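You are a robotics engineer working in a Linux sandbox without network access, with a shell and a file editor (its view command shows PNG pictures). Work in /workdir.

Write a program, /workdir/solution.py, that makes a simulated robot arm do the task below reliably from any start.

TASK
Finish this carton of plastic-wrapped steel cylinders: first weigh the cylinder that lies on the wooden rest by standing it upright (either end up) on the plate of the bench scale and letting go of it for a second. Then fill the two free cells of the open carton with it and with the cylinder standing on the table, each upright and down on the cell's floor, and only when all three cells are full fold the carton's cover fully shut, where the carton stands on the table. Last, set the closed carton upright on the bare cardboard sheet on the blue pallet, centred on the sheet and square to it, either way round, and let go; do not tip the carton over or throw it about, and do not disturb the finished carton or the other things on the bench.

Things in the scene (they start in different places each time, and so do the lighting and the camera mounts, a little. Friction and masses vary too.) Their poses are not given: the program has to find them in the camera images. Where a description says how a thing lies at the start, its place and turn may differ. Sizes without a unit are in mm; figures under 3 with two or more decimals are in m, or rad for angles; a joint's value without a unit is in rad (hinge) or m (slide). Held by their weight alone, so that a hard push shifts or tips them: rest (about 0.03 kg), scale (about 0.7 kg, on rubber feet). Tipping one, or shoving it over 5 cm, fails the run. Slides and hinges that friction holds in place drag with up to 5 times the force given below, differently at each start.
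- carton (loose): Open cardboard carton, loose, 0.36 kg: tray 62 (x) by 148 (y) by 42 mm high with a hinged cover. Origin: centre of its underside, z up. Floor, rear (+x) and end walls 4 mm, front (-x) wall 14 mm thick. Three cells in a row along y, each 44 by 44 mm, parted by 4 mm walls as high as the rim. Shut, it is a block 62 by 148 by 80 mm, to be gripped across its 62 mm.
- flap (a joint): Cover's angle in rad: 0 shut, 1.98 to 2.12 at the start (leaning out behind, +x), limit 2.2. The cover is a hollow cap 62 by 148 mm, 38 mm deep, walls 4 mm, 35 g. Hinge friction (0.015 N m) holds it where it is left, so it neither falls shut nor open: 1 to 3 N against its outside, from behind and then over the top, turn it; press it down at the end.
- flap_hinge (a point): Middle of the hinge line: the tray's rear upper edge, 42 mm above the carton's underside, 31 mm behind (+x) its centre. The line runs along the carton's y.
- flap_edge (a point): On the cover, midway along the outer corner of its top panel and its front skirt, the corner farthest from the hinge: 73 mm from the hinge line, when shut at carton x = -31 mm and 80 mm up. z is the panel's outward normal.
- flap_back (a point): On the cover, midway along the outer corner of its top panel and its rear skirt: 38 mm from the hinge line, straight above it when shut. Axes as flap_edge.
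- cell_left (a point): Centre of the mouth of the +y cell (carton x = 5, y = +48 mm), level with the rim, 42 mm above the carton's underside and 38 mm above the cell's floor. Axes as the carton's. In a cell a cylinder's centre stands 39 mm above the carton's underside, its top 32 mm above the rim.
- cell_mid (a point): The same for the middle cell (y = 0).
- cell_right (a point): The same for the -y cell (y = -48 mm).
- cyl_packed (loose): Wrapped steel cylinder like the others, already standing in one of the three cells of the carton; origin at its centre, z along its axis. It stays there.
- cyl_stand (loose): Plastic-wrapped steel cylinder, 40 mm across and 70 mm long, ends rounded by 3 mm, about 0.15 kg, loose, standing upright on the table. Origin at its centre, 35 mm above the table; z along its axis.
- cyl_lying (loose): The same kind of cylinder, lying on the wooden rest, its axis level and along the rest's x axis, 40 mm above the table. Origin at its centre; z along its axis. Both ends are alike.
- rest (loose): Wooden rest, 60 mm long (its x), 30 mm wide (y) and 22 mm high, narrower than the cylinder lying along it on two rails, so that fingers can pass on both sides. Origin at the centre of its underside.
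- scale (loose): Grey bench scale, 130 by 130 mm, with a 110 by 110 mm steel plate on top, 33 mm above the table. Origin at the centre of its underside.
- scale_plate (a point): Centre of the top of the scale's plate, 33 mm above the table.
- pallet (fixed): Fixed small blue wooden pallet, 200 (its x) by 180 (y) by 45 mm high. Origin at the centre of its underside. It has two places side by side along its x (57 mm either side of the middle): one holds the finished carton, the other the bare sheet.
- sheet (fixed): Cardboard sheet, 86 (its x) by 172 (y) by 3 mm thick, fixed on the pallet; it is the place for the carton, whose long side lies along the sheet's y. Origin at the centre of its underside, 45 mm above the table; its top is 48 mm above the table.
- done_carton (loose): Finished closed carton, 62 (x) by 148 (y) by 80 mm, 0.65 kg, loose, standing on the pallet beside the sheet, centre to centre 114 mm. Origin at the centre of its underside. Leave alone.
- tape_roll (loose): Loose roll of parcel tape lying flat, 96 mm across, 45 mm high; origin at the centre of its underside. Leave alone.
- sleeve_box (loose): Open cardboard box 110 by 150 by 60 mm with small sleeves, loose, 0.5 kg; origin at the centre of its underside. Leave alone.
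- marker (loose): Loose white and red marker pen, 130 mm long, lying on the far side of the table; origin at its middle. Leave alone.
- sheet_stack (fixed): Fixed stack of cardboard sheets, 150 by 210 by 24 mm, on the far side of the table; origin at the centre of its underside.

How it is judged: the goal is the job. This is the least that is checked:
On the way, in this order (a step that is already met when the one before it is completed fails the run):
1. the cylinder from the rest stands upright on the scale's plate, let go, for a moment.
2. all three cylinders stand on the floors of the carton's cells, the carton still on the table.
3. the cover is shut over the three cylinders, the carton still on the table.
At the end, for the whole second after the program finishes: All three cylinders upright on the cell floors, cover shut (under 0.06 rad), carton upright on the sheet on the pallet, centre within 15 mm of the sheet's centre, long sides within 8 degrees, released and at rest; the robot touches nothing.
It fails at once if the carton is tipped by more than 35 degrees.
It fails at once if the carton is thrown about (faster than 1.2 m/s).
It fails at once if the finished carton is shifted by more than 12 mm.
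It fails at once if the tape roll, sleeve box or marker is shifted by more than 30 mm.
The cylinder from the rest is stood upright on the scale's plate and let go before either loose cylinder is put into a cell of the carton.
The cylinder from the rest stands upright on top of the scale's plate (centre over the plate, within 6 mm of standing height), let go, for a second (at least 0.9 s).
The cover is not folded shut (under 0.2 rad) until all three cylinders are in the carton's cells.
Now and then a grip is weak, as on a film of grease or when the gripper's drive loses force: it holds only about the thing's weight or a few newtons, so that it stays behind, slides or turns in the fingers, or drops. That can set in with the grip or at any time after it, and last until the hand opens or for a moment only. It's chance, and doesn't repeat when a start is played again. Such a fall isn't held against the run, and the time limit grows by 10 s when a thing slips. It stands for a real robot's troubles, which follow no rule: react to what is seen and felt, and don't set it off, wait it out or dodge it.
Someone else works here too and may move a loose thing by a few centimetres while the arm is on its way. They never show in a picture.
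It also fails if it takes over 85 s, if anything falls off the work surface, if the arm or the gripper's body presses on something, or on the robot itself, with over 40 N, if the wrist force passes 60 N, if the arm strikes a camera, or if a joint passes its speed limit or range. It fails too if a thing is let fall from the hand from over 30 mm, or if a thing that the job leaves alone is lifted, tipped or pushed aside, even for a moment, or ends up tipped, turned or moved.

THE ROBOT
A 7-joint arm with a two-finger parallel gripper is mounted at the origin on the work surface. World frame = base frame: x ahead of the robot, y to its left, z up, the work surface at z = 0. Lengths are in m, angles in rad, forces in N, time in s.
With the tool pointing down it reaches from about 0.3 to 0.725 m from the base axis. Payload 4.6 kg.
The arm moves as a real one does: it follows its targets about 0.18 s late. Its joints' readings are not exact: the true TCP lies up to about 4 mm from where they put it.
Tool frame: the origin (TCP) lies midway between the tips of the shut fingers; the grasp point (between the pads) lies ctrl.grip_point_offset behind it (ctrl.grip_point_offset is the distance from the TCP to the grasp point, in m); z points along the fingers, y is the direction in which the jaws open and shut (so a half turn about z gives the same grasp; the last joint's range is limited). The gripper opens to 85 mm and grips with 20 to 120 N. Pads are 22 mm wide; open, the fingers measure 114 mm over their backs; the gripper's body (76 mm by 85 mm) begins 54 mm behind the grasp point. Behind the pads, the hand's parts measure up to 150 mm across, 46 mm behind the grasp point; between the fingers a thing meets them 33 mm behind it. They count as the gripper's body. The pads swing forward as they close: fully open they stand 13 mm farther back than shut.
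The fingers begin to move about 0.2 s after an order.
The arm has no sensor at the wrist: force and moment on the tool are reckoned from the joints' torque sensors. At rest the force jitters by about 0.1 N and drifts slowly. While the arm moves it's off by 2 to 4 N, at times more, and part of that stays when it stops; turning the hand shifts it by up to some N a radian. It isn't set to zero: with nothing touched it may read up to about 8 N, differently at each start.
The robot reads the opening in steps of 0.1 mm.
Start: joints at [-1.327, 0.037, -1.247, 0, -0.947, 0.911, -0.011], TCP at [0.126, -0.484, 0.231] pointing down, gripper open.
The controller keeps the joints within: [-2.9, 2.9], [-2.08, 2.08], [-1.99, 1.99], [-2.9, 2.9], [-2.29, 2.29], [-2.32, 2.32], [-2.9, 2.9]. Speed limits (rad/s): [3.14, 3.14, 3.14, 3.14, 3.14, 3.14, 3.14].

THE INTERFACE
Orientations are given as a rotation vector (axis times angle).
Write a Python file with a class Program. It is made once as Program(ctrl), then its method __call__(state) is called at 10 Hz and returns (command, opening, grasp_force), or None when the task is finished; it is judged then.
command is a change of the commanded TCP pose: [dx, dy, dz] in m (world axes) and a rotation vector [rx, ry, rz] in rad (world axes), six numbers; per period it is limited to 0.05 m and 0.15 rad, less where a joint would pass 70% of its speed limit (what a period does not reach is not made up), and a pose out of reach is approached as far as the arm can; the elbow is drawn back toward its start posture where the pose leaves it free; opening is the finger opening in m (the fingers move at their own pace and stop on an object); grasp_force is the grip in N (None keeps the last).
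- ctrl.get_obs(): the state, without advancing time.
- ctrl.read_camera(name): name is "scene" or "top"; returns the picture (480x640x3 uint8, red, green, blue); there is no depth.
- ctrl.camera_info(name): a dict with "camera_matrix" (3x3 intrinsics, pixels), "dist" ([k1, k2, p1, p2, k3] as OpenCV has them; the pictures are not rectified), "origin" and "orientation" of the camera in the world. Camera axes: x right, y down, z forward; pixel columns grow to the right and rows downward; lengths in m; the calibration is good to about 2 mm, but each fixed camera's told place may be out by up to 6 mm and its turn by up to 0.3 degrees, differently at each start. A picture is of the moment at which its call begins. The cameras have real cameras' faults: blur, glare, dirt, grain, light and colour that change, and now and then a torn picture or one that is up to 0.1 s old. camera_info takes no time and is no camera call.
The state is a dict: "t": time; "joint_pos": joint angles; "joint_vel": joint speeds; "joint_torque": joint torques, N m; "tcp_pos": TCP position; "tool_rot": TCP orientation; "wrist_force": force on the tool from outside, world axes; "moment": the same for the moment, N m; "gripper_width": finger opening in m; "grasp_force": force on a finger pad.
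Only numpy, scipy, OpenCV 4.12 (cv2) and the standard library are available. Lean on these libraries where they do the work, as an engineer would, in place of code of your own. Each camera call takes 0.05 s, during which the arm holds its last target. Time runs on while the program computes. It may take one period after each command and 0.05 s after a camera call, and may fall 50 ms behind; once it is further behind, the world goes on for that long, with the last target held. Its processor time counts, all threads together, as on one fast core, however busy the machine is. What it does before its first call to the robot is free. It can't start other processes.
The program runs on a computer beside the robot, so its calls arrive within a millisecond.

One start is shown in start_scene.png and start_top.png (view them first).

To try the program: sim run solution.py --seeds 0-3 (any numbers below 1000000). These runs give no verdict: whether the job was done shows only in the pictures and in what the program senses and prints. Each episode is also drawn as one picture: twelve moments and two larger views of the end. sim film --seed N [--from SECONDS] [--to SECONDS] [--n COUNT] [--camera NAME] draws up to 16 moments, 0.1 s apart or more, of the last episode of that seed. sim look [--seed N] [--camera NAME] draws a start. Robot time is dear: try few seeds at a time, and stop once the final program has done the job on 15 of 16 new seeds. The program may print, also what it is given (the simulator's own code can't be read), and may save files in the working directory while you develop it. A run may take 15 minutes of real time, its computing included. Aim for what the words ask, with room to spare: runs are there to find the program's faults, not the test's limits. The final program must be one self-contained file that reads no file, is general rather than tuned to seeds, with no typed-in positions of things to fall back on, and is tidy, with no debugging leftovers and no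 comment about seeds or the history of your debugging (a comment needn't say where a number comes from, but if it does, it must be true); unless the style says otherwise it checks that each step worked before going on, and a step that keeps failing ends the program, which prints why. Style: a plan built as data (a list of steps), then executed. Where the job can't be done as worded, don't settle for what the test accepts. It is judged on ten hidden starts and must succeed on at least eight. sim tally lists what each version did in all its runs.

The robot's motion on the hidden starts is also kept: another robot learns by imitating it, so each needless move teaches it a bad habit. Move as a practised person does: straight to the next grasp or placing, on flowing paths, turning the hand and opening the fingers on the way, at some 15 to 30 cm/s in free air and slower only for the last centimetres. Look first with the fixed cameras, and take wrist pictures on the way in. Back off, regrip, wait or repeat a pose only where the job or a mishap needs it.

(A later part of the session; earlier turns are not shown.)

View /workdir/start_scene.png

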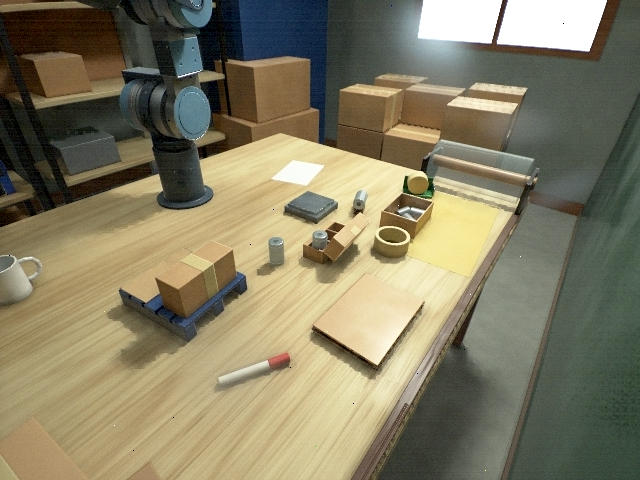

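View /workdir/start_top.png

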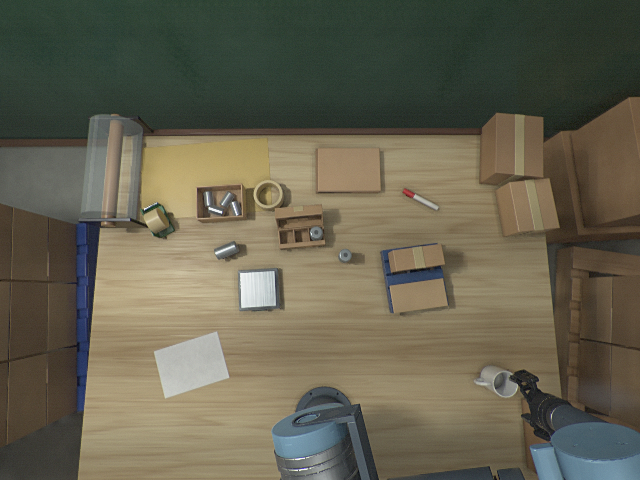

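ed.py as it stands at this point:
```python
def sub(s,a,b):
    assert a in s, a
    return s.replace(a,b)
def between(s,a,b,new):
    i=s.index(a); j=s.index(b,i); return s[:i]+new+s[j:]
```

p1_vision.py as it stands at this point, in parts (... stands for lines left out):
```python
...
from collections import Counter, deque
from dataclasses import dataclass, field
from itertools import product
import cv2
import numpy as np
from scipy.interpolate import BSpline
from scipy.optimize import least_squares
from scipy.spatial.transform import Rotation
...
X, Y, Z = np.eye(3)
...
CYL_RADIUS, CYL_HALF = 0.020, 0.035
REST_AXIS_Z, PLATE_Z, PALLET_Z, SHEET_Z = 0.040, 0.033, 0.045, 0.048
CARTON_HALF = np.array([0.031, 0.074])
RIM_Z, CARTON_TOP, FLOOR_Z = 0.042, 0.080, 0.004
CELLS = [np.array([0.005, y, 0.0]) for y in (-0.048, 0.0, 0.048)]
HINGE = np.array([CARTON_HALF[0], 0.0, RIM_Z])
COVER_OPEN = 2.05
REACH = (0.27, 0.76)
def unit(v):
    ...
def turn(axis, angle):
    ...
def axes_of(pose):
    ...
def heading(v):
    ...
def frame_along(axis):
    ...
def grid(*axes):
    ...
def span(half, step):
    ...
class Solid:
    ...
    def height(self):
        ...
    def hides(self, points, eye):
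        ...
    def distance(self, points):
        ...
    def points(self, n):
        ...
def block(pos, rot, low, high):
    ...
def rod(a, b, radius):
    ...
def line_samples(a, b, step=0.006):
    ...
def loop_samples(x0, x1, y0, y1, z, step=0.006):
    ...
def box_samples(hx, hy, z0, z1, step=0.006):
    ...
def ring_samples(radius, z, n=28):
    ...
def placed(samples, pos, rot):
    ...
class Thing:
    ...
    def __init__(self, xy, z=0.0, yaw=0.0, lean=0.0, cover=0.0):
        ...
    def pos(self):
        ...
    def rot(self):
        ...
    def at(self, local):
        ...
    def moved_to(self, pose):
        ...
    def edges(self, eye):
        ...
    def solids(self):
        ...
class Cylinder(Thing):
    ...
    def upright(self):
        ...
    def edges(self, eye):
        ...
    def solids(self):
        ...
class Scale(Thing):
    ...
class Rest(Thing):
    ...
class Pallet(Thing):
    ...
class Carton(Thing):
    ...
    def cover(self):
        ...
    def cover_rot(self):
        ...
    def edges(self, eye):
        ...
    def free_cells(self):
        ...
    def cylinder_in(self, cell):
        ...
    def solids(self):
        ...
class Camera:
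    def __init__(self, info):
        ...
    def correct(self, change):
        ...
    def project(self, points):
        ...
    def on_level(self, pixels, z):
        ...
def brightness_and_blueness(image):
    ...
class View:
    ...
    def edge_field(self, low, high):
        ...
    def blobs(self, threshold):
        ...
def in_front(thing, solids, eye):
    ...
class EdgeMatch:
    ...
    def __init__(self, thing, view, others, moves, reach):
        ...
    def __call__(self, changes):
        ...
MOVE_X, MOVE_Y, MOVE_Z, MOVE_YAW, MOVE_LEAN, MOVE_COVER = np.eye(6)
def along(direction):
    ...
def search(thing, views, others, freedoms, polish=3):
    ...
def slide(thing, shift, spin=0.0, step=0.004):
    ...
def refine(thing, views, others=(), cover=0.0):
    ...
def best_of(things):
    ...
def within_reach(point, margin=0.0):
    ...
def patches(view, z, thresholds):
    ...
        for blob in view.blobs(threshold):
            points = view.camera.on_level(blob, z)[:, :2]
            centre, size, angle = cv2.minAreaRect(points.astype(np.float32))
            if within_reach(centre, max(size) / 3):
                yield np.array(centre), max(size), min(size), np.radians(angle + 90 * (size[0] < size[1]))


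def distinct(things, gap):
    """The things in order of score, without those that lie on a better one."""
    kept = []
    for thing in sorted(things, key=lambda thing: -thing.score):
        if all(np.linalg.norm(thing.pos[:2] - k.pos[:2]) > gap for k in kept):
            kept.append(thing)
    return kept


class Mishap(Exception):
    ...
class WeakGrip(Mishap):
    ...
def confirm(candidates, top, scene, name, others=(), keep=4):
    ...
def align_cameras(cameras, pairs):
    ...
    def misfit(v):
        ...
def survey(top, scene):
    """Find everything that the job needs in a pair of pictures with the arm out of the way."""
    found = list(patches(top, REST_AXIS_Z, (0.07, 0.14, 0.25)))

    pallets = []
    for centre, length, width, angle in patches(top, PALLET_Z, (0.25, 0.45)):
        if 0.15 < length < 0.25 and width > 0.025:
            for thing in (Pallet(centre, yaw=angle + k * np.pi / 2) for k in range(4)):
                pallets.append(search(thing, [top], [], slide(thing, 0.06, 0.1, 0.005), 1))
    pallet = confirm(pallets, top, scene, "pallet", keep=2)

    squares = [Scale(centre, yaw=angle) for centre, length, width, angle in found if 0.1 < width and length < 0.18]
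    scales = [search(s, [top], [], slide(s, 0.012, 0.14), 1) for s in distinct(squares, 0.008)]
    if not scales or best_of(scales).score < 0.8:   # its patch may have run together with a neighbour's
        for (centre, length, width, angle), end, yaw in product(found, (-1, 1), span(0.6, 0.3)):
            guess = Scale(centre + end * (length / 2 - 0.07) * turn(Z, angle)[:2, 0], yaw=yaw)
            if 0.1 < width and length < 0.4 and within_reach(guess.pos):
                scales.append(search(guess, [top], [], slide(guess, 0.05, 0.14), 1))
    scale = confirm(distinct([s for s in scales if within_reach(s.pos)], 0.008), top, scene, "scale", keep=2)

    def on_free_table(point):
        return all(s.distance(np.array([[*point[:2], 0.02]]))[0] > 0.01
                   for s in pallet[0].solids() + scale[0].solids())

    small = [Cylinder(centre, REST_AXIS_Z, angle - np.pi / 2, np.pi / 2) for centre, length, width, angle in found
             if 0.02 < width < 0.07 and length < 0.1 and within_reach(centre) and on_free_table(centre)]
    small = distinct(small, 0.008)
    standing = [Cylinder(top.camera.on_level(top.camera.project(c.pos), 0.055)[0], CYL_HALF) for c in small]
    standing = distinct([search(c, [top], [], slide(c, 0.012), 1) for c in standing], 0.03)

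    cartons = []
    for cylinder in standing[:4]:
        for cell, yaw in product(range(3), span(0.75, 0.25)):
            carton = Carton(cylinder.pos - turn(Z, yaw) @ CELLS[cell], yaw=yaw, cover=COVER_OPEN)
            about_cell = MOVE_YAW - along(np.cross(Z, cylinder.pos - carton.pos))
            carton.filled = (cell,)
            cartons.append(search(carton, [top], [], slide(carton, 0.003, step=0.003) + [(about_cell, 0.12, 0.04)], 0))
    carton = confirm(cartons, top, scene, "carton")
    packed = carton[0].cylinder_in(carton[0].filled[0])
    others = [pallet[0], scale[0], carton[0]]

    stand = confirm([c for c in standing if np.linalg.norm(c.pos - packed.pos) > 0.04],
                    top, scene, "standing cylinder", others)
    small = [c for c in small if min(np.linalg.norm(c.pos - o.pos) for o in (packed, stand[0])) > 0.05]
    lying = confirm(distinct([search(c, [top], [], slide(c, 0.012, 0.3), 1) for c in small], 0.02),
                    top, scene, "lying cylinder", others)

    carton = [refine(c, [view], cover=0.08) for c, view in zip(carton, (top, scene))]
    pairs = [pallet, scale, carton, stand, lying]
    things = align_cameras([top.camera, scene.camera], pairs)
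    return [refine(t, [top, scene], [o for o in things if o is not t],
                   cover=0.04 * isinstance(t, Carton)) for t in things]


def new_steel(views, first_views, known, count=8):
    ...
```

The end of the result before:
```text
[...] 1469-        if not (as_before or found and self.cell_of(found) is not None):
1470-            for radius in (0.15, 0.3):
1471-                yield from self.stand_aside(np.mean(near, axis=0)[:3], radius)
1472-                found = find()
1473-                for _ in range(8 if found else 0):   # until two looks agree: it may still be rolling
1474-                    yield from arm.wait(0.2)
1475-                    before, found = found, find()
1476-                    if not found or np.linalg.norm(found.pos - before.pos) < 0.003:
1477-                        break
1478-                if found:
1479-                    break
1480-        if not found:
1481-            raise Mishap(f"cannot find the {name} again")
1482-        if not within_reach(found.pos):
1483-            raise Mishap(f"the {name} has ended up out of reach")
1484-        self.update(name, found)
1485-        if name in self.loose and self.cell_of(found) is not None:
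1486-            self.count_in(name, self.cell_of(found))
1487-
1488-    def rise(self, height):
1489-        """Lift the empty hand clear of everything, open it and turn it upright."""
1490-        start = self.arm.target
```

```bash
cd /workdir && sim run solution.py --seeds 100-103 2>&1 | cut -c1-260
```

```text
seed 100: ran (35.78 s, 0.48 s of it while the program computed)
  peaks (forces smoothed over 0.04 s; joint_speed as a share of its limit): {'wrist_N': 32.61, 'joint_speed': 0.59}
  printed:
    34.4 s: done
seed 101: ran (34.58 s, 0.58 s of it while the program computed)
  peaks (forces smoothed over 0.04 s; joint_speed as a share of its limit): {'wrist_N': 25.29, 'joint_speed': 0.39}
  printed:
    33.2 s: done
seed 102: ran (34.58 s, 0.58 s of it while the program computed)
  peaks (forces smoothed over 0.04 s; joint_speed as a share of its limit): {'wrist_N': 31.57, 'joint_speed': 0.49}; upsets: ['scale was moved 26 mm at 4.0 s']
  printed:
    7.3 s: the scale has been moved
    33.2 s: done
seed 103: ran (3.73 s, 1.23 s of it while the program computed)
  peaks (forces smoothed over 0.04 s; joint_speed as a share of its limit): {'wrist_N': 0.04, 'joint_speed': 0.0}
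  printed:
    0.0 s: cannot make out the lying cylinder
    0.9 s: cannot make out the lying cylinder
    1.6 s: cannot make out the lying cylinder
    Giving up: the things on the bench cannot be made out
seed 100 drawn, picture: /workdir/pics/film_112_100.png
seed 101 drawn, picture: /workdir/pics/film_112_101.png
seed 102 drawn, picture: /workdir/pics/film_112_102.png
seed 103 drawn, picture: /workdir/pics/film_112_103.png
4 run
```

View /workdir/pics/film_112_103.png

```bash
cd /workdir && cat tv.py; ls *.py; ls data | wc -l; cat grab.py 2>/dev/null
```

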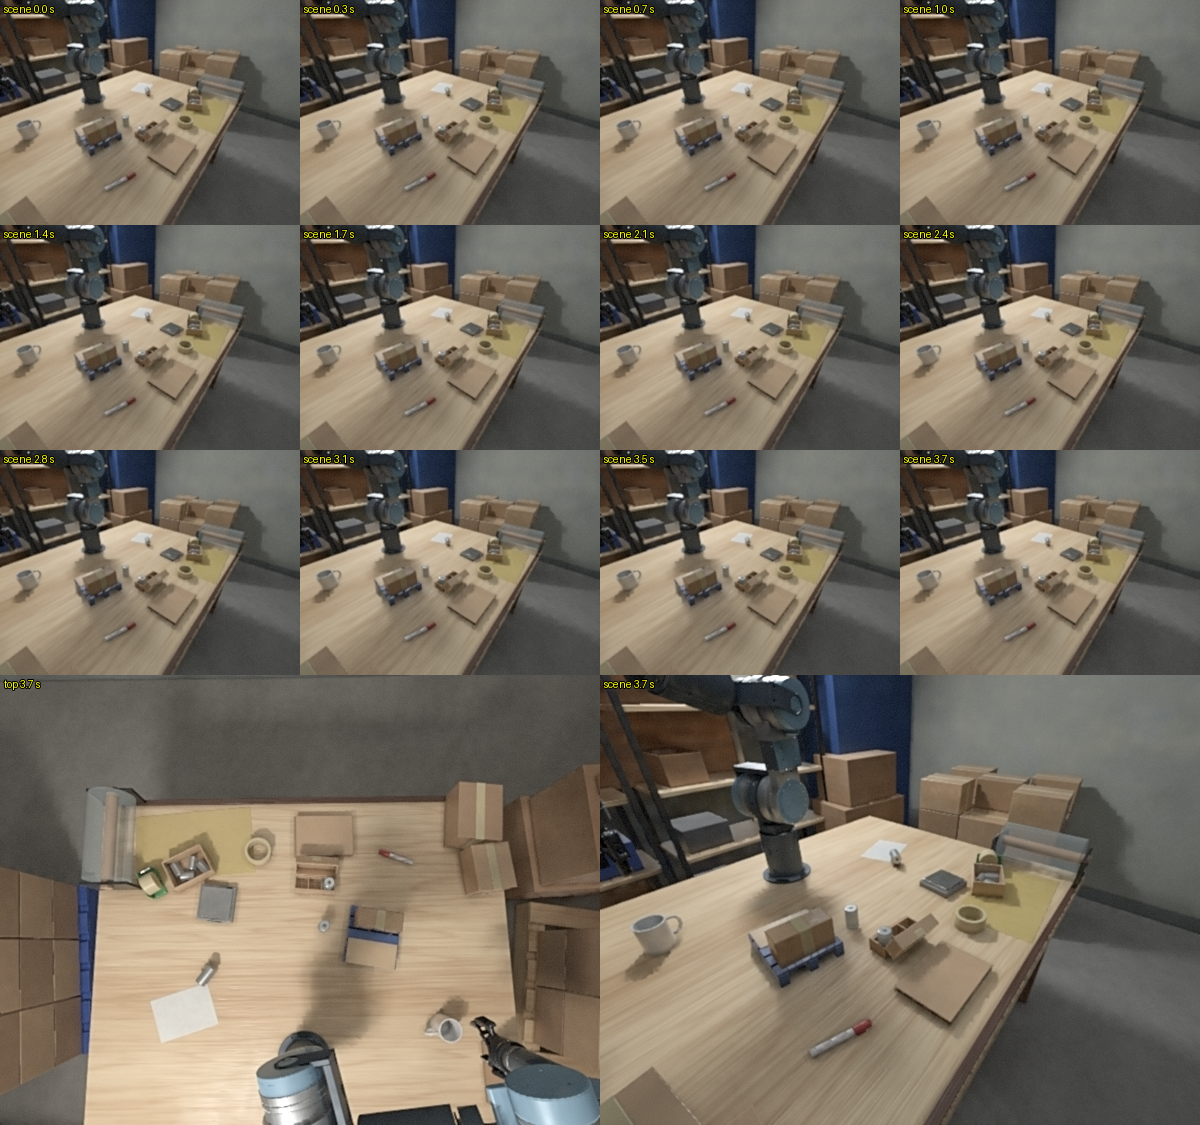

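```text
import pickle,sys,time,numpy as np,cv2
from p1_vision import *
def draw(view,things,k=3):
    im=cv2.resize(view.image,None,fx=k,fy=k,interpolation=cv2.INTER_CUBIC)
    sol=[s for t in things for s in t.solids()]+view.blockers
    for t in things:
        e=t.edges(view.camera.eye)[:,0]; ok=np.ones(len(e),bool)
        for s in sol: ok&=~s.hides(e,view.camera.eye)
        if ok.any():
          for u in view.camera.project(e[ok]): cv2.circle(im,tuple(np.round((u+.5)*k-.5).astype(int)),1,(0,255,0),-1)
    return im
if __name__=='__main__':
  np.set_printoptions(precision=3,suppress=True,linewidth=200)
  L=[]
  for i in eval(sys.argv[1]):
    d=pickle.load(open(f'data/s{i}.pkl','rb'))
    V=[View(Camera(d[n+'_info']),np.median(d[n][:3],0).astype(np.uint8)) for n in('top','scene')]
    t=time.process_time()
    try: T=survey(*V)
    except Mishap as e: print(i,e); continue
    t=time.process_time()-t
    pk=Cylinder(T[2].at(CELLS[T[2].filled[0]]),.039)
    res=[]
    for x in T:
        o=[y for y in T+[pk] if y is not x]
        a,b=[refine(x,[v],o) for v in V]; res.append('%.2f %.2f (%4.1f %4.1f %4.1f)'%(a.score,b.score,*((a.pose-b.pose)[:2]*1e3),np.degrees(a.pose[3]-b.pose[3])))
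    print(i,'%.2f'%t,T[2].filled[0],'%.2f'%T[2].pose[5],' | '.join(res))
    L.append(np.hstack([draw(V[0],T+[pk])[500:1000,570:1470],draw(V[1],T+[pk])[500:1000,350:1350]]))
  cv2.imwrite('pics/t.png',np.vstack(L[:4])[...,::-1])
dev.py
devtail.py
ed.py
exp1.py
exp2.py
f1.py
f2.py
fk.py
grab.py
inj.py
mv.py
p1_vision.py
p2_arm.py
p3_job.py
peaks.py
show.py
solution.py
t2.py
t3.py
tmpmod.py
tv.py
v1.py
v2.py
v3.py
73
import numpy as np, pickle, os, glob
class Program:
    def __init__(s, ctrl):
        s.c=ctrl
    def __call__(s, st):
        c=s.c
        d={'st':st,'gp':c.grip_point_offset}
        for n in ('scene','top'):
            d[n+'_info']=c.camera_info(n)
            d[n]=[c.read_camera(n) for _ in range(3)]
        k=int(abs(d['top_info']['origin'][0])*1e8)
        print(k)
        pickle.dump(d,open('data/s%d.pkl'%k,'wb'))
        return None
```

```bash
cd /workdir && sim run grab.py --seeds 103 2>&1 | grep -A1 printed; ls -t data | head -2; python - <<'E'
from ed import *
s=open('p1_vision.py').read()
s=sub(s,'''def distinct(things, gap):''','''def patch_borders(view, z, threshold, gap):
    """Points in reach, about gap apart, on the borders of the bluish patches taken to lie at height z."""
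    points = np.concatenate([view.camera.on_level(blob, z) for blob in view.blobs(threshold)])
    points = points[np.unique(np.round(points / gap), axis=0, return_index=True)[1]]
    return [point for point in points if within_reach(point)]


def distinct(things, gap):''')
s=between(s,"    stand = confirm([c for c in standing","    carton = [refine(c, [view]",'''    def loose_cylinder(name, candidates, z, poses, taken):
        def is_free(c):
            return (on_free_table(c.pos) and within_reach(c.pos)
                    and all(np.linalg.norm(c.pos - other.pos) > 0.05 for other in taken))

        candidates = list(filter(is_free, candidates))
        if not candidates or best_of(candidates).score < 0.8:   # its patch may have run into a neighbour's
            guesses = [Cylinder(point, z, *pose) for point in patch_borders(top, z, 0.14, 0.05) for pose in poses]
            candidates += [search(c, [top], [], slide(c, 0.032, 0.32), 1) for c in filter(is_free, guesses)]
        return confirm(distinct(filter(is_free, candidates), 0.02), top, scene, name, others)

    stand = loose_cylinder("standing cylinder", standing, CYL_HALF, [(0, 0)], [packed])
    lying = loose_cylinder("lying cylinder", [search(c, [top], [], slide(c, 0.012, 0.3), 1) for c in small],
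                           REST_AXIS_Z, [(k * np.pi / 4, np.pi / 2) for k in range(4)], [packed, stand[0]])

''')
open('p1_vision.py','w').write(s)
E
f=$(ls -t data | head -1); mv data/$f data/s103.pkl; OMP_NUM_THREADS=1 python tv.py '[103,42,56,51]+list(range(72))' | cut -c1-170
```

View /workdir/pics/t.png

```text
  printed:
    39393096
s39393096.pkl
s71.pkl
103 3.02 0 2.10 1.12 1.24 ( 0.7 -0.2 -0.2) | 0.98 1.20 (-2.2  3.7 -0.2) | 0.64 1.10 ( 0.5  0.4 -0.9) | 1.43 0.98 (-1.1  0.9  0.0) | 1.00 0.79 (-3.6  2.6 -0.1)
42 1.47 0 1.99 1.14 1.41 (-0.5  0.0  0.2) | 1.32 1.14 (-2.7  1.6  0.2) | 0.86 0.63 ( 0.1  0.1 -0.1) | 1.33 0.00 ( 0.0  0.0  0.0) | 1.79 1.56 ( 0.1 -0.6  1.4)
56 2.23 0 2.05 1.30 0.71 ( 1.4  1.2 -0.6) | 1.19 0.00 (-0.6 -0.4 -1.6) | 0.72 0.57 (-0.6 -0.1  0.3) | 1.32 0.91 ( 1.1  0.1  0.0) | 1.54 0.88 ( 0.1 -0.2 -0.1)
51 1.47 0 2.14 1.16 0.93 ( 0.2  0.9 -0.3) | 1.21 0.84 ( 0.9  0.7  0.5) | 0.64 0.42 ( 0.7 -0.5 -0.9) | 1.46 0.91 ( 0.6 -0.8  0.0) | 1.71 1.07 ( 0.5 -1.2 -0.1)
0 1.47 0 2.08 1.14 0.97 ( 0.7  0.2  0.2) | 1.21 0.86 ( 0.5 -1.0  0.3) | 0.55 0.82 (-1.0 -1.4  0.4) | 1.59 1.18 ( 0.7 -1.5  0.0) | 1.45 1.05 ( 1.2 -0.3 -2.0)
1 1.51 0 2.01 1.40 1.27 (-1.1  1.1  0.1) | 1.23 1.28 (-0.6  0.0 -1.0) | 0.69 0.86 (-1.4  0.1  0.0) | 1.54 1.39 (-0.5 -0.1  0.0) | 1.64 1.25 ( 0.5 -0.1 -0.5)
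2 1.66 0 2.05 1.29 1.13 ( 0.1 -0.1 -0.6) | 1.27 1.03 (-1.1  1.9 -0.8) | 0.94 1.13 (-0.4 -2.1  0.4) | 1.46 1.17 (-1.2  0.6  0.0) | 1.72 1.25 ( 1.2 -0.3 -0.3)
3 1.53 0 1.98 1.35 1.44 ( 0.2  0.1  0.2) | 1.18 1.17 (-0.9  2.4 -1.0) | 0.85 1.06 (-0.1 -0.1 -0.9) | 1.54 1.30 (-0.5 -0.3  0.0) | 1.63 1.33 ( 0.4  0.1 -0.6)
4 1.34 0 2.04 1.43 1.32 ( 0.0  1.0 -0.1) | 1.15 1.19 ( 0.6  0.4 -0.2) | 0.64 1.05 (-2.1 -1.4  0.8) | 1.43 1.07 ( 1.2 -1.1  0.0) | 1.54 1.32 ( 0.5 -1.1  0.1)
5 1.44 0 1.97 1.27 1.04 ( 0.0 -0.4 -0.1) | 1.21 1.38 ( 0.4  0.9 -1.0) | 0.74 1.15 (-1.1 -0.9 -0.3) | 1.49 1.27 ( 0.4 -0.6  0.0) | 1.41 1.30 ( 0.0  0.1  0.6)
6 1.52 0 2.10 1.16 0.94 ( 0.1  0.5  0.0) | 1.24 1.02 ( 0.7  0.9 -0.2) | 0.70 0.77 (-1.4  0.0 -0.3) | 1.41 1.19 ( 0.2 -1.0  0.0) | 1.53 1.01 (-0.2 -0.9 -0.1)
7 1.44 0 2.01 1.55 0.84 ( 1.5  0.0 -0.1) | 1.26 0.99 ( 0.0  1.1  0.2) | 0.85 0.96 ( 0.2 -0.4  0.0) | 1.40 1.28 (-0.7  0.1  0.0) | 1.58 1.29 (-0.1 -1.0  0.1)
8 1.65 0 2.09 1.24 1.15 ( 0.5 -0.2 -0.2) | 1.25 1.16 (-2.7  3.9  0.4) | 0.80 0.86 (-1.1 -0.6  0.3) | 1.49 1.07 (-2.1  0.4  0.0) | 1.62 1.19 (-0.7  0.7 -2.5)
9 1.38 0 2.05 1.60 1.49 (-0.9  0.6  0.4) | 1.34 1.13 ( 1.1  0.1 -1.8) | 0.74 1.17 (-0.1 -1.3 -0.5) | 1.49 1.25 ( 0.9 -1.3  0.0) | 1.64 1.12 (-0.1  0.6 -2.3)
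10 1.18 0 2.02 1.15 1.11 (-0.1  1.5  0.2) | 1.19 1.03 ( 1.4 -0.1  0.3) | 0.77 0.97 (-0.7 -0.8  0.4) | 1.51 1.32 (-0.1  0.5  0.0) | 1.63 1.31 (-0.1  0.0  0.1)
11 1.39 0 1.98 0.93 1.38 ( 0.7 -1.6 -0.6) | 1.02 1.13 ( 0.2  1.9  0.1) | 0.57 1.06 (-1.2 -0.8 -0.1) | 1.15 1.16 (-0.5  0.8  0.0) | 1.22 1.32 ( 0.4 -0.9 -1.4)
12 1.53 0 2.01 1.25 1.21 (-0.9  0.1  0.6) | 1.36 1.02 ( 0.4  2.5  0.3) | 0.92 0.85 (-1.4  0.3  0.4) | 1.56 0.95 ( 0.4  0.3  0.0) | 1.64 1.28 (-0.4 -2.1 -1.2)
13 1.48 0 1.97 1.20 1.53 ( 0.4  0.5  0.3) | 1.19 1.04 ( 2.3  0.3 -1.2) | 0.64 0.93 ( 0.0 -0.3 -0.3) | 1.42 1.34 ( 0.8 -0.5  0.0) | 1.33 1.29 (-0.2 -0.4  0.6)
14 1.39 0 2.08 1.23 0.93 (-0.5  0.4  0.4) | 1.24 1.09 ( 1.1  1.7 -0.3) | 0.97 0.62 (-1.7  1.0  0.2) | 1.31 1.25 (-1.7  1.4  0.0) | 1.56 1.24 ( 0.6 -3.1 -2.6)
15 1.96 0 2.05 1.30 1.36 ( 0.0 -0.1  0.3) | 1.37 1.10 ( 0.5  1.6  0.4) | 0.98 0.74 (-0.5  0.6 -0.4) | 1.44 1.28 (-0.5  0.6  0.0) | 1.66 1.34 ( 1.6 -4.9  1.1)
16 1.76 0 2.06 1.18 1.13 (-1.0 -0.4 -0.8) | 1.12 1.15 (-0.5  1.2  0.6) | 0.85 0.89 (-1.2  0.4  0.4) | 1.43 1.24 (-0.6  0.6  0.0) | 1.63 1.23 ( 0.9 -1.1 -1.6)
17 1.93 0 2.00 1.28 0.96 (-0.4  1.1 -0.5) | 1.21 1.03 ( 0.9  0.0 -1.3) | 0.78 0.97 (-0.2  0.1 -1.2) | 1.44 1.08 ( 0.2 -0.5  0.0) | 1.63 1.09 ( 0.1 -0.6 -0.3)
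18 1.40 0 2.01 1.16 0.88 ( 0.5  0.2  0.2) | 1.15 1.16 ( 1.0  0.9 -0.8) | 0.55 0.92 ( 0.9 -1.6  0.5) | 1.45 0.93 (-2.0  0.9  0.0) | 1.61 1.01 ( 0.7 -1.4 -1.3)
19 1.34 0 2.02 0.91 1.46 ( 0.0 -0.6 -0.5) | 1.22 1.20 ( 0.4  0.4 -0.6) | 0.83 0.91 (-0.6  0.6  0.5) | 1.40 1.22 ( 0.7  0.5  0.0) | 1.75 1.29 ( 2.2 -3.3 -1.2)
20 1.73 0 2.02 1.27 1.38 ( 1.1 -0.2 -0.2) | 1.37 1.12 (-2.7  3.0  0.5) | 0.75 0.93 (-0.2 -0.4  0.6) | 1.34 1.09 (-0.9  0.5  0.0) | 1.52 1.26 ( 1.0 -0.9 -1.1)
21 1.60 0 2.06 1.30 1.15 (-0.2 -0.4 -0.5) | 1.32 1.07 (-1.8  1.4 -1.4) | 1.02 0.79 ( 0.4  0.3  0.0) | 1.45 1.32 (-0.2  0.5  0.0) | 1.69 1.00 ( 1.5 -2.7  3.1)
22 1.49 0 2.04 1.27 1.03 ( 0.9 -0.1 -0.4) | 1.35 1.11 ( 0.8  1.1 -0.2) | 1.02 0.97 (-0.6  0.3 -0.2) | 1.43 1.11 (-1.4 -0.3  0.0) | 1.64 1.11 ( 0.7 -2.1 -4.1)
23 1.41 0 2.06 1.13 0.95 ( 0.0  0.4 -0.3) | 1.30 1.26 ( 1.0  0.9 -0.2) | 0.88 0.89 ( 0.0 -0.4 -0.4) | 1.39 1.41 (-1.4  0.0  0.0) | 1.55 1.46 ( 0.7 -2.6 -0.6)
24 1.48 0 2.03 1.30 1.57 (-0.1  0.6  0.0) | 1.45 1.16 (-0.2  1.0 -0.5) | 0.73 0.69 (-0.7 -1.2  0.8) | 1.51 1.15 (-0.1  0.8  0.0) | 1.91 1.36 (-0.5  1.5 -1.1)
25 1.42 0 1.98 1.22 0.89 ( 0.0  0.2  0.5) | 1.15 0.93 (-2.0  1.7 -0.6) | 0.82 0.75 ( 0.0  0.4  0.5) | 1.38 1.29 (-0.6  0.1  0.0) | 1.77 1.24 (-0.1 -2.3  0.5)
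26 1.34 0 2.09 0.97 1.50 (-3.0 -0.9 -1.4) | 0.92 1.28 (-5.0  0.4  0.1) | 0.70 1.06 ( 0.1  0.1 -0.4) | 1.24 1.16 ( 1.5 -0.6  0.0) | 1.62 1.48 ( 2.1 -0.8 -0.5)
27 1.49 0 2.11 1.32 1.26 (-0.2  0.5  0.4) | 1.33 1.15 ( 0.6  2.0 -0.5) | 0.87 0.74 (-1.0  0.5 -0.1) | 1.45 1.08 (-1.1  0.0  0.0) | 1.63 1.21 (-0.3 -1.6  0.0)
28 1.21 0 1.99 1.14 1.39 (-0.3  0.6  0.4) | 1.33 1.23 ( 0.2  2.4 -0.1) | 0.92 0.67 (-0.2 -0.5 -0.9) | 1.36 0.86 (-0.7  0.5  0.0) | 1.71 1.64 (-0.1 -1.5  1.2)
29 1.39 0 1.99 1.45 0.93 ( 0.1  0.9  0.0) | 1.28 0.56 (-1.2  0.9 -0.4) | 1.03 0.53 (-0.5 -0.6 -0.3) | 1.57 1.03 (-0.4  1.0  0.0) | 1.64 0.76 (-0.6  0.0 -1.5)
30 1.21 0 2.07 1.31 1.26 ( 0.4  0.8  0.2) | 1.31 0.96 (-1.7  2.6  0.2) | 1.04 0.90 (-0.8  0.5  0.8) | 1.48 1.01 (-0.4  0.0  0.0) | 1.69 1.07 (-0.6 -2.0  0.3)
31 1.48 0 2.04 1.40 1.37 ( 0.1  0.1  0.1) | 1.19 1.06 ( 1.5  0.5 -0.5) | 0.66 0.92 (-0.4 -0.6  0.3) | 1.26 0.90 (-1.0  0.0  0.0) | 1.46 1.34 ( 0.7 -1.6  1.2)
32 1.75 0 2.07 1.16 0.90 ( 0.4  0.5  0.2) | 1.05 1.03 ( 0.1  0.0 -1.0) | 0.74 1.22 (-0.7 -0.1 -0.1) | 1.34 1.29 (-0.5 -0.1  0.0) | 1.22 1.28 (-1.2  1.6  0.2)
33 1.41 0 2.05 1.18 1.17 ( 0.1  1.1 -0.2) | 1.18 1.19 ( 0.3  0.4 -0.3) | 0.75 1.02 (-1.0 -0.4  0.9) | 1.50 1.24 ( 0.2 -0.1  0.0) | 1.48 1.26 ( 0.4 -0.5 -1.8)
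34 1.26 0 2.03 1.43 0.85 ( 0.4 -0.4  0.8) | 1.38 1.14 (-1.4  1.9 -0.5) | 0.92 0.79 ( 0.1  0.4  0.1) | 1.49 1.30 (-0.6  0.4  0.0) | 1.81 1.37 ( 0.9 -2.4 -1.1)
35 1.42 0 1.98 1.49 1.32 (-0.4  0.9  0.0) | 1.13 1.09 (-0.9  1.5 -0.3) | 0.60 0.84 (-1.1 -0.3 -0.5) | 1.46 0.46 ( 0.5 -0.3  0.0) | 1.82 1.43 ( 0.2 -0.1 -0.6)
36 1.55 0 2.07 1.28 0.90 (-0.9  0.5  0.2) | 1.19 1.14 ( 0.7  2.0  0.1) | 0.96 0.75 (-1.0  1.3  0.0) | 1.37 1.23 ( 1.4 -1.3  0.0) | 1.55 1.28 ( 0.0 -2.7 -0.9)
37 2.98 0 2.02 1.14 1.30 ( 0.8 -0.1  0.3) | 0.82 1.07 ( 0.0  1.2 -0.1) | 0.79 1.10 (-0.6 -0.8  0.4) | 1.42 1.24 (-0.2  0.5  0.0) | 1.65 1.39 (-0.4  1.3  0.8)
38 2.17 0 2.10 1.30 1.10 ( 0.8  0.6  0.2) | 1.23 0.93 (-0.9  2.2 -0.2) | 0.98 0.62 (-0.6  0.5 -0.1) | 1.41 1.16 (-2.5  2.0  0.0) | 1.61 1.12 ( 0.0 -1.4  1.0)
39 1.61 0 2.06 1.13 0.86 ( 0.5  0.5  0.1) | 1.18 0.90 (-0.7  1.7  1.4) | 0.85 0.94 (-0.9 -0.1  0.3) | 0.65 1.27 (-1.5 -0.1  0.0) | 1.76 1.33 ( 0.1 -1.7  1.6)
40 1.70 0 2.05 1.11 1.13 (-0.3 -0.4  0.0) | 1.34 1.11 ( 0.6 -0.1 -0.8) | 0.83 1.09 ( 0.2 -1.3  0.0) | 1.56 1.07 ( 0.6  0.0  0.0) | 1.64 1.14 (-0.2 -1.4 -2.0)
41 1.40 0 2.09 1.02 1.35 (-0.2 -0.2 -0.4) | 1.12 1.28 (-1.4  1.7  0.2) | 0.76 0.98 (-0.1 -0.3 -0.2) | 1.27 1.37 ( 0.5  0.1  0.0) | 1.57 1.43 ( 2.1 -3.0 -0.3)
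42 1.61 0 1.99 1.14 1.41 (-0.5  0.0  0.2) | 1.32 1.14 (-2.7  1.6  0.2) | 0.86 0.63 ( 0.1  0.1 -0.1) | 1.33 0.00 ( 0.0  0.0  0.0) | 1.79 1.56 ( 0.1 -0.6  1.4)
43 1.15 0 2.05 1.32 1.37 (-0.1  0.2  0.1) | 1.27 0.98 ( 0.6 -0.9  0.1) | 0.70 0.82 (-0.1 -1.5  0.6) | 1.44 1.22 (-0.1 -0.5  0.0) | 1.87 1.14 ( 0.0 -0.5  1.0)
44 1.39 0 1.98 1.37 1.34 (-0.4  0.5 -0.2) | 1.31 1.10 (-0.9  0.0 -0.6) | 0.96 0.87 ( 0.5 -1.0 -0.1) | 1.53 1.06 (-0.2  0.1  0.0) | 1.66 0.81 ( 0.5 -1.4  0.3)
45 1.38 0 2.06 1.32 1.53 (-0.2 -0.1 -0.1) | 1.26 1.29 ( 0.9  1.2 -1.6) | 0.76 1.24 ( 1.1 -1.6  0.2) | 1.38 1.17 ( 0.5 -0.5  0.0) | 1.69 1.23 ( 0.5 -1.4 -0.4)
46 2.64 0 2.10 1.38 1.33 (-0.6  0.1  0.0) | 1.02 1.26 ( 0.1  0.9 -0.1) | 0.64 1.09 (-1.4  0.0  0.3) | 1.28 1.29 ( 0.9 -0.3  0.0) | 1.60 1.32 ( 0.0 -1.1 -0.1)
47 1.60 0 2.10 1.08 1.52 ( 0.4 -0.1 -0.5) | 1.09 1.26 (-0.1  0.5 -1.2) | 0.81 1.27 ( 0.0 -0.1 -0.4) | 1.42 1.31 (-0.9  1.6  0.0) | 1.44 1.34 (-0.7  0.9 -1.1)
48 1.56 0 2.06 1.41 1.54 (-0.2  0.1  0.0) | 1.27 0.98 (-2.4  1.2 -0.8) | 0.84 1.01 (-1.5 -1.3  0.1) | 1.50 1.23 (-0.5 -0.1  0.0) | 1.63 0.86 ( 2.6 -1.3 -0.3)
49 1.29 0 2.06 1.32 0.94 (-0.5  0.4 -0.4) | 1.26 1.08 ( 0.1  1.0 -0.2) | 0.88 0.98 ( 0.0 -0.3 -0.8) | 1.45 1.17 (-0.5  0.3  0.0) | 1.69 1.23 ( 0.4 -0.5 -1.4)
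50 1.72 0 1.98 1.18 1.16 ( 1.0  0.4 -0.4) | 1.20 1.15 (-0.2  4.2  0.9) | 0.74 0.70 (-1.7  0.1  0.1) | 1.39 1.15 (-0.9 -0.4  0.0) | 1.34 0.97 ( 1.2 -2.8  2.1)
51 1.57 0 2.14 1.16 0.93 ( 0.2  0.9 -0.3) | 1.21 0.84 ( 0.9  0.7  0.5) | 0.64 0.42 ( 0.7 -0.5 -0.9) | 1.46 0.91 ( 0.6 -0.8  0.0) | 1.71 1.07 ( 0.5 -1.2 -0.1)
52 1.43 0 2.05 1.36 1.49 ( 1.1  0.0  0.3) | 1.24 1.25 ( 1.4  1.3  0.1) | 0.84 0.83 (-1.0 -1.0  0.1) | 1.69 1.25 (-1.1 -0.1  0.0) | 1.64 1.22 ( 1.3 -1.0  0.2)
53 2.03 0 1.98 1.20 1.37 (-0.1 -0.5  0.6) | 1.26 1.19 (-0.5  0.9  0.2) | 0.96 0.89 (-0.5 -0.8  1.1) | 1.51 1.31 ( 0.0 -0.4  0.0) | 1.68 1.30 ( 1.2 -3.3  1.2)
54 1.96 0 1.98 1.26 1.40 ( 0.6 -0.2 -0.1) | 1.35 1.41 (-0.1  0.1 -0.3) | 0.63 1.05 (-1.0  0.0  0.1) | 1.45 1.03 ( 0.0  0.0  0.0) | 1.65 1.32 (-1.1  0.6 -0.3)
55 1.49 0 2.10 1.41 1.34 (-0.5  0.7  0.3) | 1.28 1.01 ( 1.6 -0.3 -1.0) | 0.62 0.77 ( 0.1 -1.1 -0.6) | 1.47 1.24 ( 0.6 -0.1  0.0) | 1.85 1.35 ( 0.5 -0.3 -0.4)
56 2.24 0 2.05 1.30 0.71 ( 1.4  1.2 -0.6) | 1.19 0.00 (-0.6 -0.4 -1.6) | 0.72 0.57 (-0.6 -0.1  0.3) | 1.32 0.91 ( 1.1  0.1  0.0) | 1.54 0.88 ( 0.1 -0.2 -0.1)
57 1.15 0 2.01 1.54 1.43 ( 0.1  0.4  0.3) | 1.20 1.04 (-0.4  1.5  0.0) | 0.72 1.08 (-1.0 -1.0  0.0) | 1.46 1.03 ( 0.5 -0.6  0.0) | 1.70 1.19 (-2.1  0.3 -2.6)
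58 1.42 0 2.08 1.18 1.16 ( 1.0  0.0 -0.3) | 1.15 1.16 (-0.9  0.5 -0.2) | 0.66 0.93 (-1.1 -0.3  0.0) | 1.44 1.25 ( 0.1  0.1  0.0) | 1.56 1.29 (-0.4  0.4  0.5)
59 1.44 0 2.00 1.25 1.34 (-0.5  0.0  0.3) | 1.12 0.84 ( 0.4  1.4 -0.5) | 0.77 0.64 (-0.8  0.1 -0.6) | 1.48 1.18 ( 0.7 -0.5  0.0) | 1.39 1.15 ( 0.6 -2.1 -0.4)
60 1.05 0 2.09 1.11 1.40 ( 0.5  0.0 -0.6) | 1.24 1.15 ( 0.4  2.1  0.9) | 0.82 0.91 (-1.9  0.0  0.4) | 1.41 1.43 ( 0.0  0.9  0.0) | 1.79 1.48 ( 1.2 -0.1  0.0)
61 1.59 0 2.02 1.31 0.91 ( 0.5  0.0 -0.5) | 1.36 1.12 ( 0.5  0.6 -0.4) | 0.91 0.81 (-0.1  0.0 -0.6) | 1.43 1.07 ( 0.5 -1.1  0.0) | 1.52 1.20 ( 0.7 -1.6  1.2)
62 2.28 0 2.09 1.43 1.28 (-2.0  0.8  0.1) | 1.23 1.10 ( 0.3  0.4 -0.5) | 0.70 0.90 ( 0.5 -0.8 -0.1) | 1.35 1.05 ( 0.4 -0.5  0.0) | 1.75 0.81 (-0.1  1.0 -1.3)
63 1.45 0 2.00 1.30 1.00 ( 0.2  0.0 -0.2) | 1.07 1.05 (-0.2 -0.7 -1.5) | 0.96 0.92 (-0.2 -1.3 -0.6) | 1.49 1.18 (-0.5 -0.3  0.0) | 1.71 1.04 (-0.1  0.4 -0.6)
64 1.19 0 2.08 1.47 1.47 ( 0.4  0.5  0.0) | 1.25 1.11 ( 0.1  1.2 -0.5) | 0.74 0.98 (-1.7 -1.0 -0.2) | 1.51 1.30 ( 0.1  0.3  0.0) | 1.66 1.29 ( 0.5  0.3  0.6)
65 1.49 0 2.10 1.22 1.42 (-0.2  1.7  0.4) | 1.24 1.13 (-0.2  2.5  0.1) | 1.00 0.90 (-0.7 -0.1  0.3) | 1.44 1.07 ( 2.0 -1.1  0.0) | 1.54 1.40 ( 0.4 -2.4 -0.1)
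66 1.56 0 2.04 1.29 1.09 ( 0.2  1.0  0.0) | 1.12 1.20 (-0.6  1.5  0.8) | 0.65 1.04 (-1.5 -0.1  0.5) | 1.39 0.76 ( 1.1 -1.5  0.0) | 1.63 1.24 (-1.1  2.0  0.1)
67 1.51 0 2.05 1.12 1.07 ( 0.5  0.4  0.2) | 1.31 1.16 ( 0.1  1.6 -1.2) | 0.79 1.09 (-1.0  0.3 -0.2) | 1.48 1.27 (-1.2  0.6  0.0) | 1.74 1.40 (-0.9  1.1 -0.6)
68 1.59 0 2.10 1.16 1.02 ( 1.8 -0.6 -0.3) | 1.28 1.15 (-0.6  1.4 -0.2) | 0.70 1.05 (-0.4 -0.4  0.4) | 1.41 0.95 (-1.1  0.6  0.0) | 1.63 1.05 ( 0.2 -0.6 -1.0)
69 1.46 0 2.05 1.22 1.16 ( 0.1  0.0  0.3) | 1.25 1.07 (-0.4  0.9  0.3) | 0.97 0.81 ( 0.1 -1.0  0.2) | 1.48 1.22 (-0.7  0.3  0.0) | 1.71 1.34 ( 2.0 -3.7 -1.2)
70 2.23 0 2.07 1.28 1.31 ( 0.1 -0.6 -0.5) | 1.23 1.10 (-0.3  1.2 -0.1) | 0.87 0.90 (-0.2  0.3  0.1) | 1.41 1.26 (-1.1 -0.3  0.0) | 1.90 1.44 ( 1.2 -2.2 -1.6)
71 1.69 0 1.99 1.30 1.06 (-0.1  1.1 -0.3) | 1.34 1.15 ( 0.1  0.0 -1.0) | 0.84 1.19 ( 0.0 -0.6 -0.8) | 1.50 1.15 (-0.6  0.3  0.0) | 1.72 1.17 ( 0.3 -0.6 -0.8)
```

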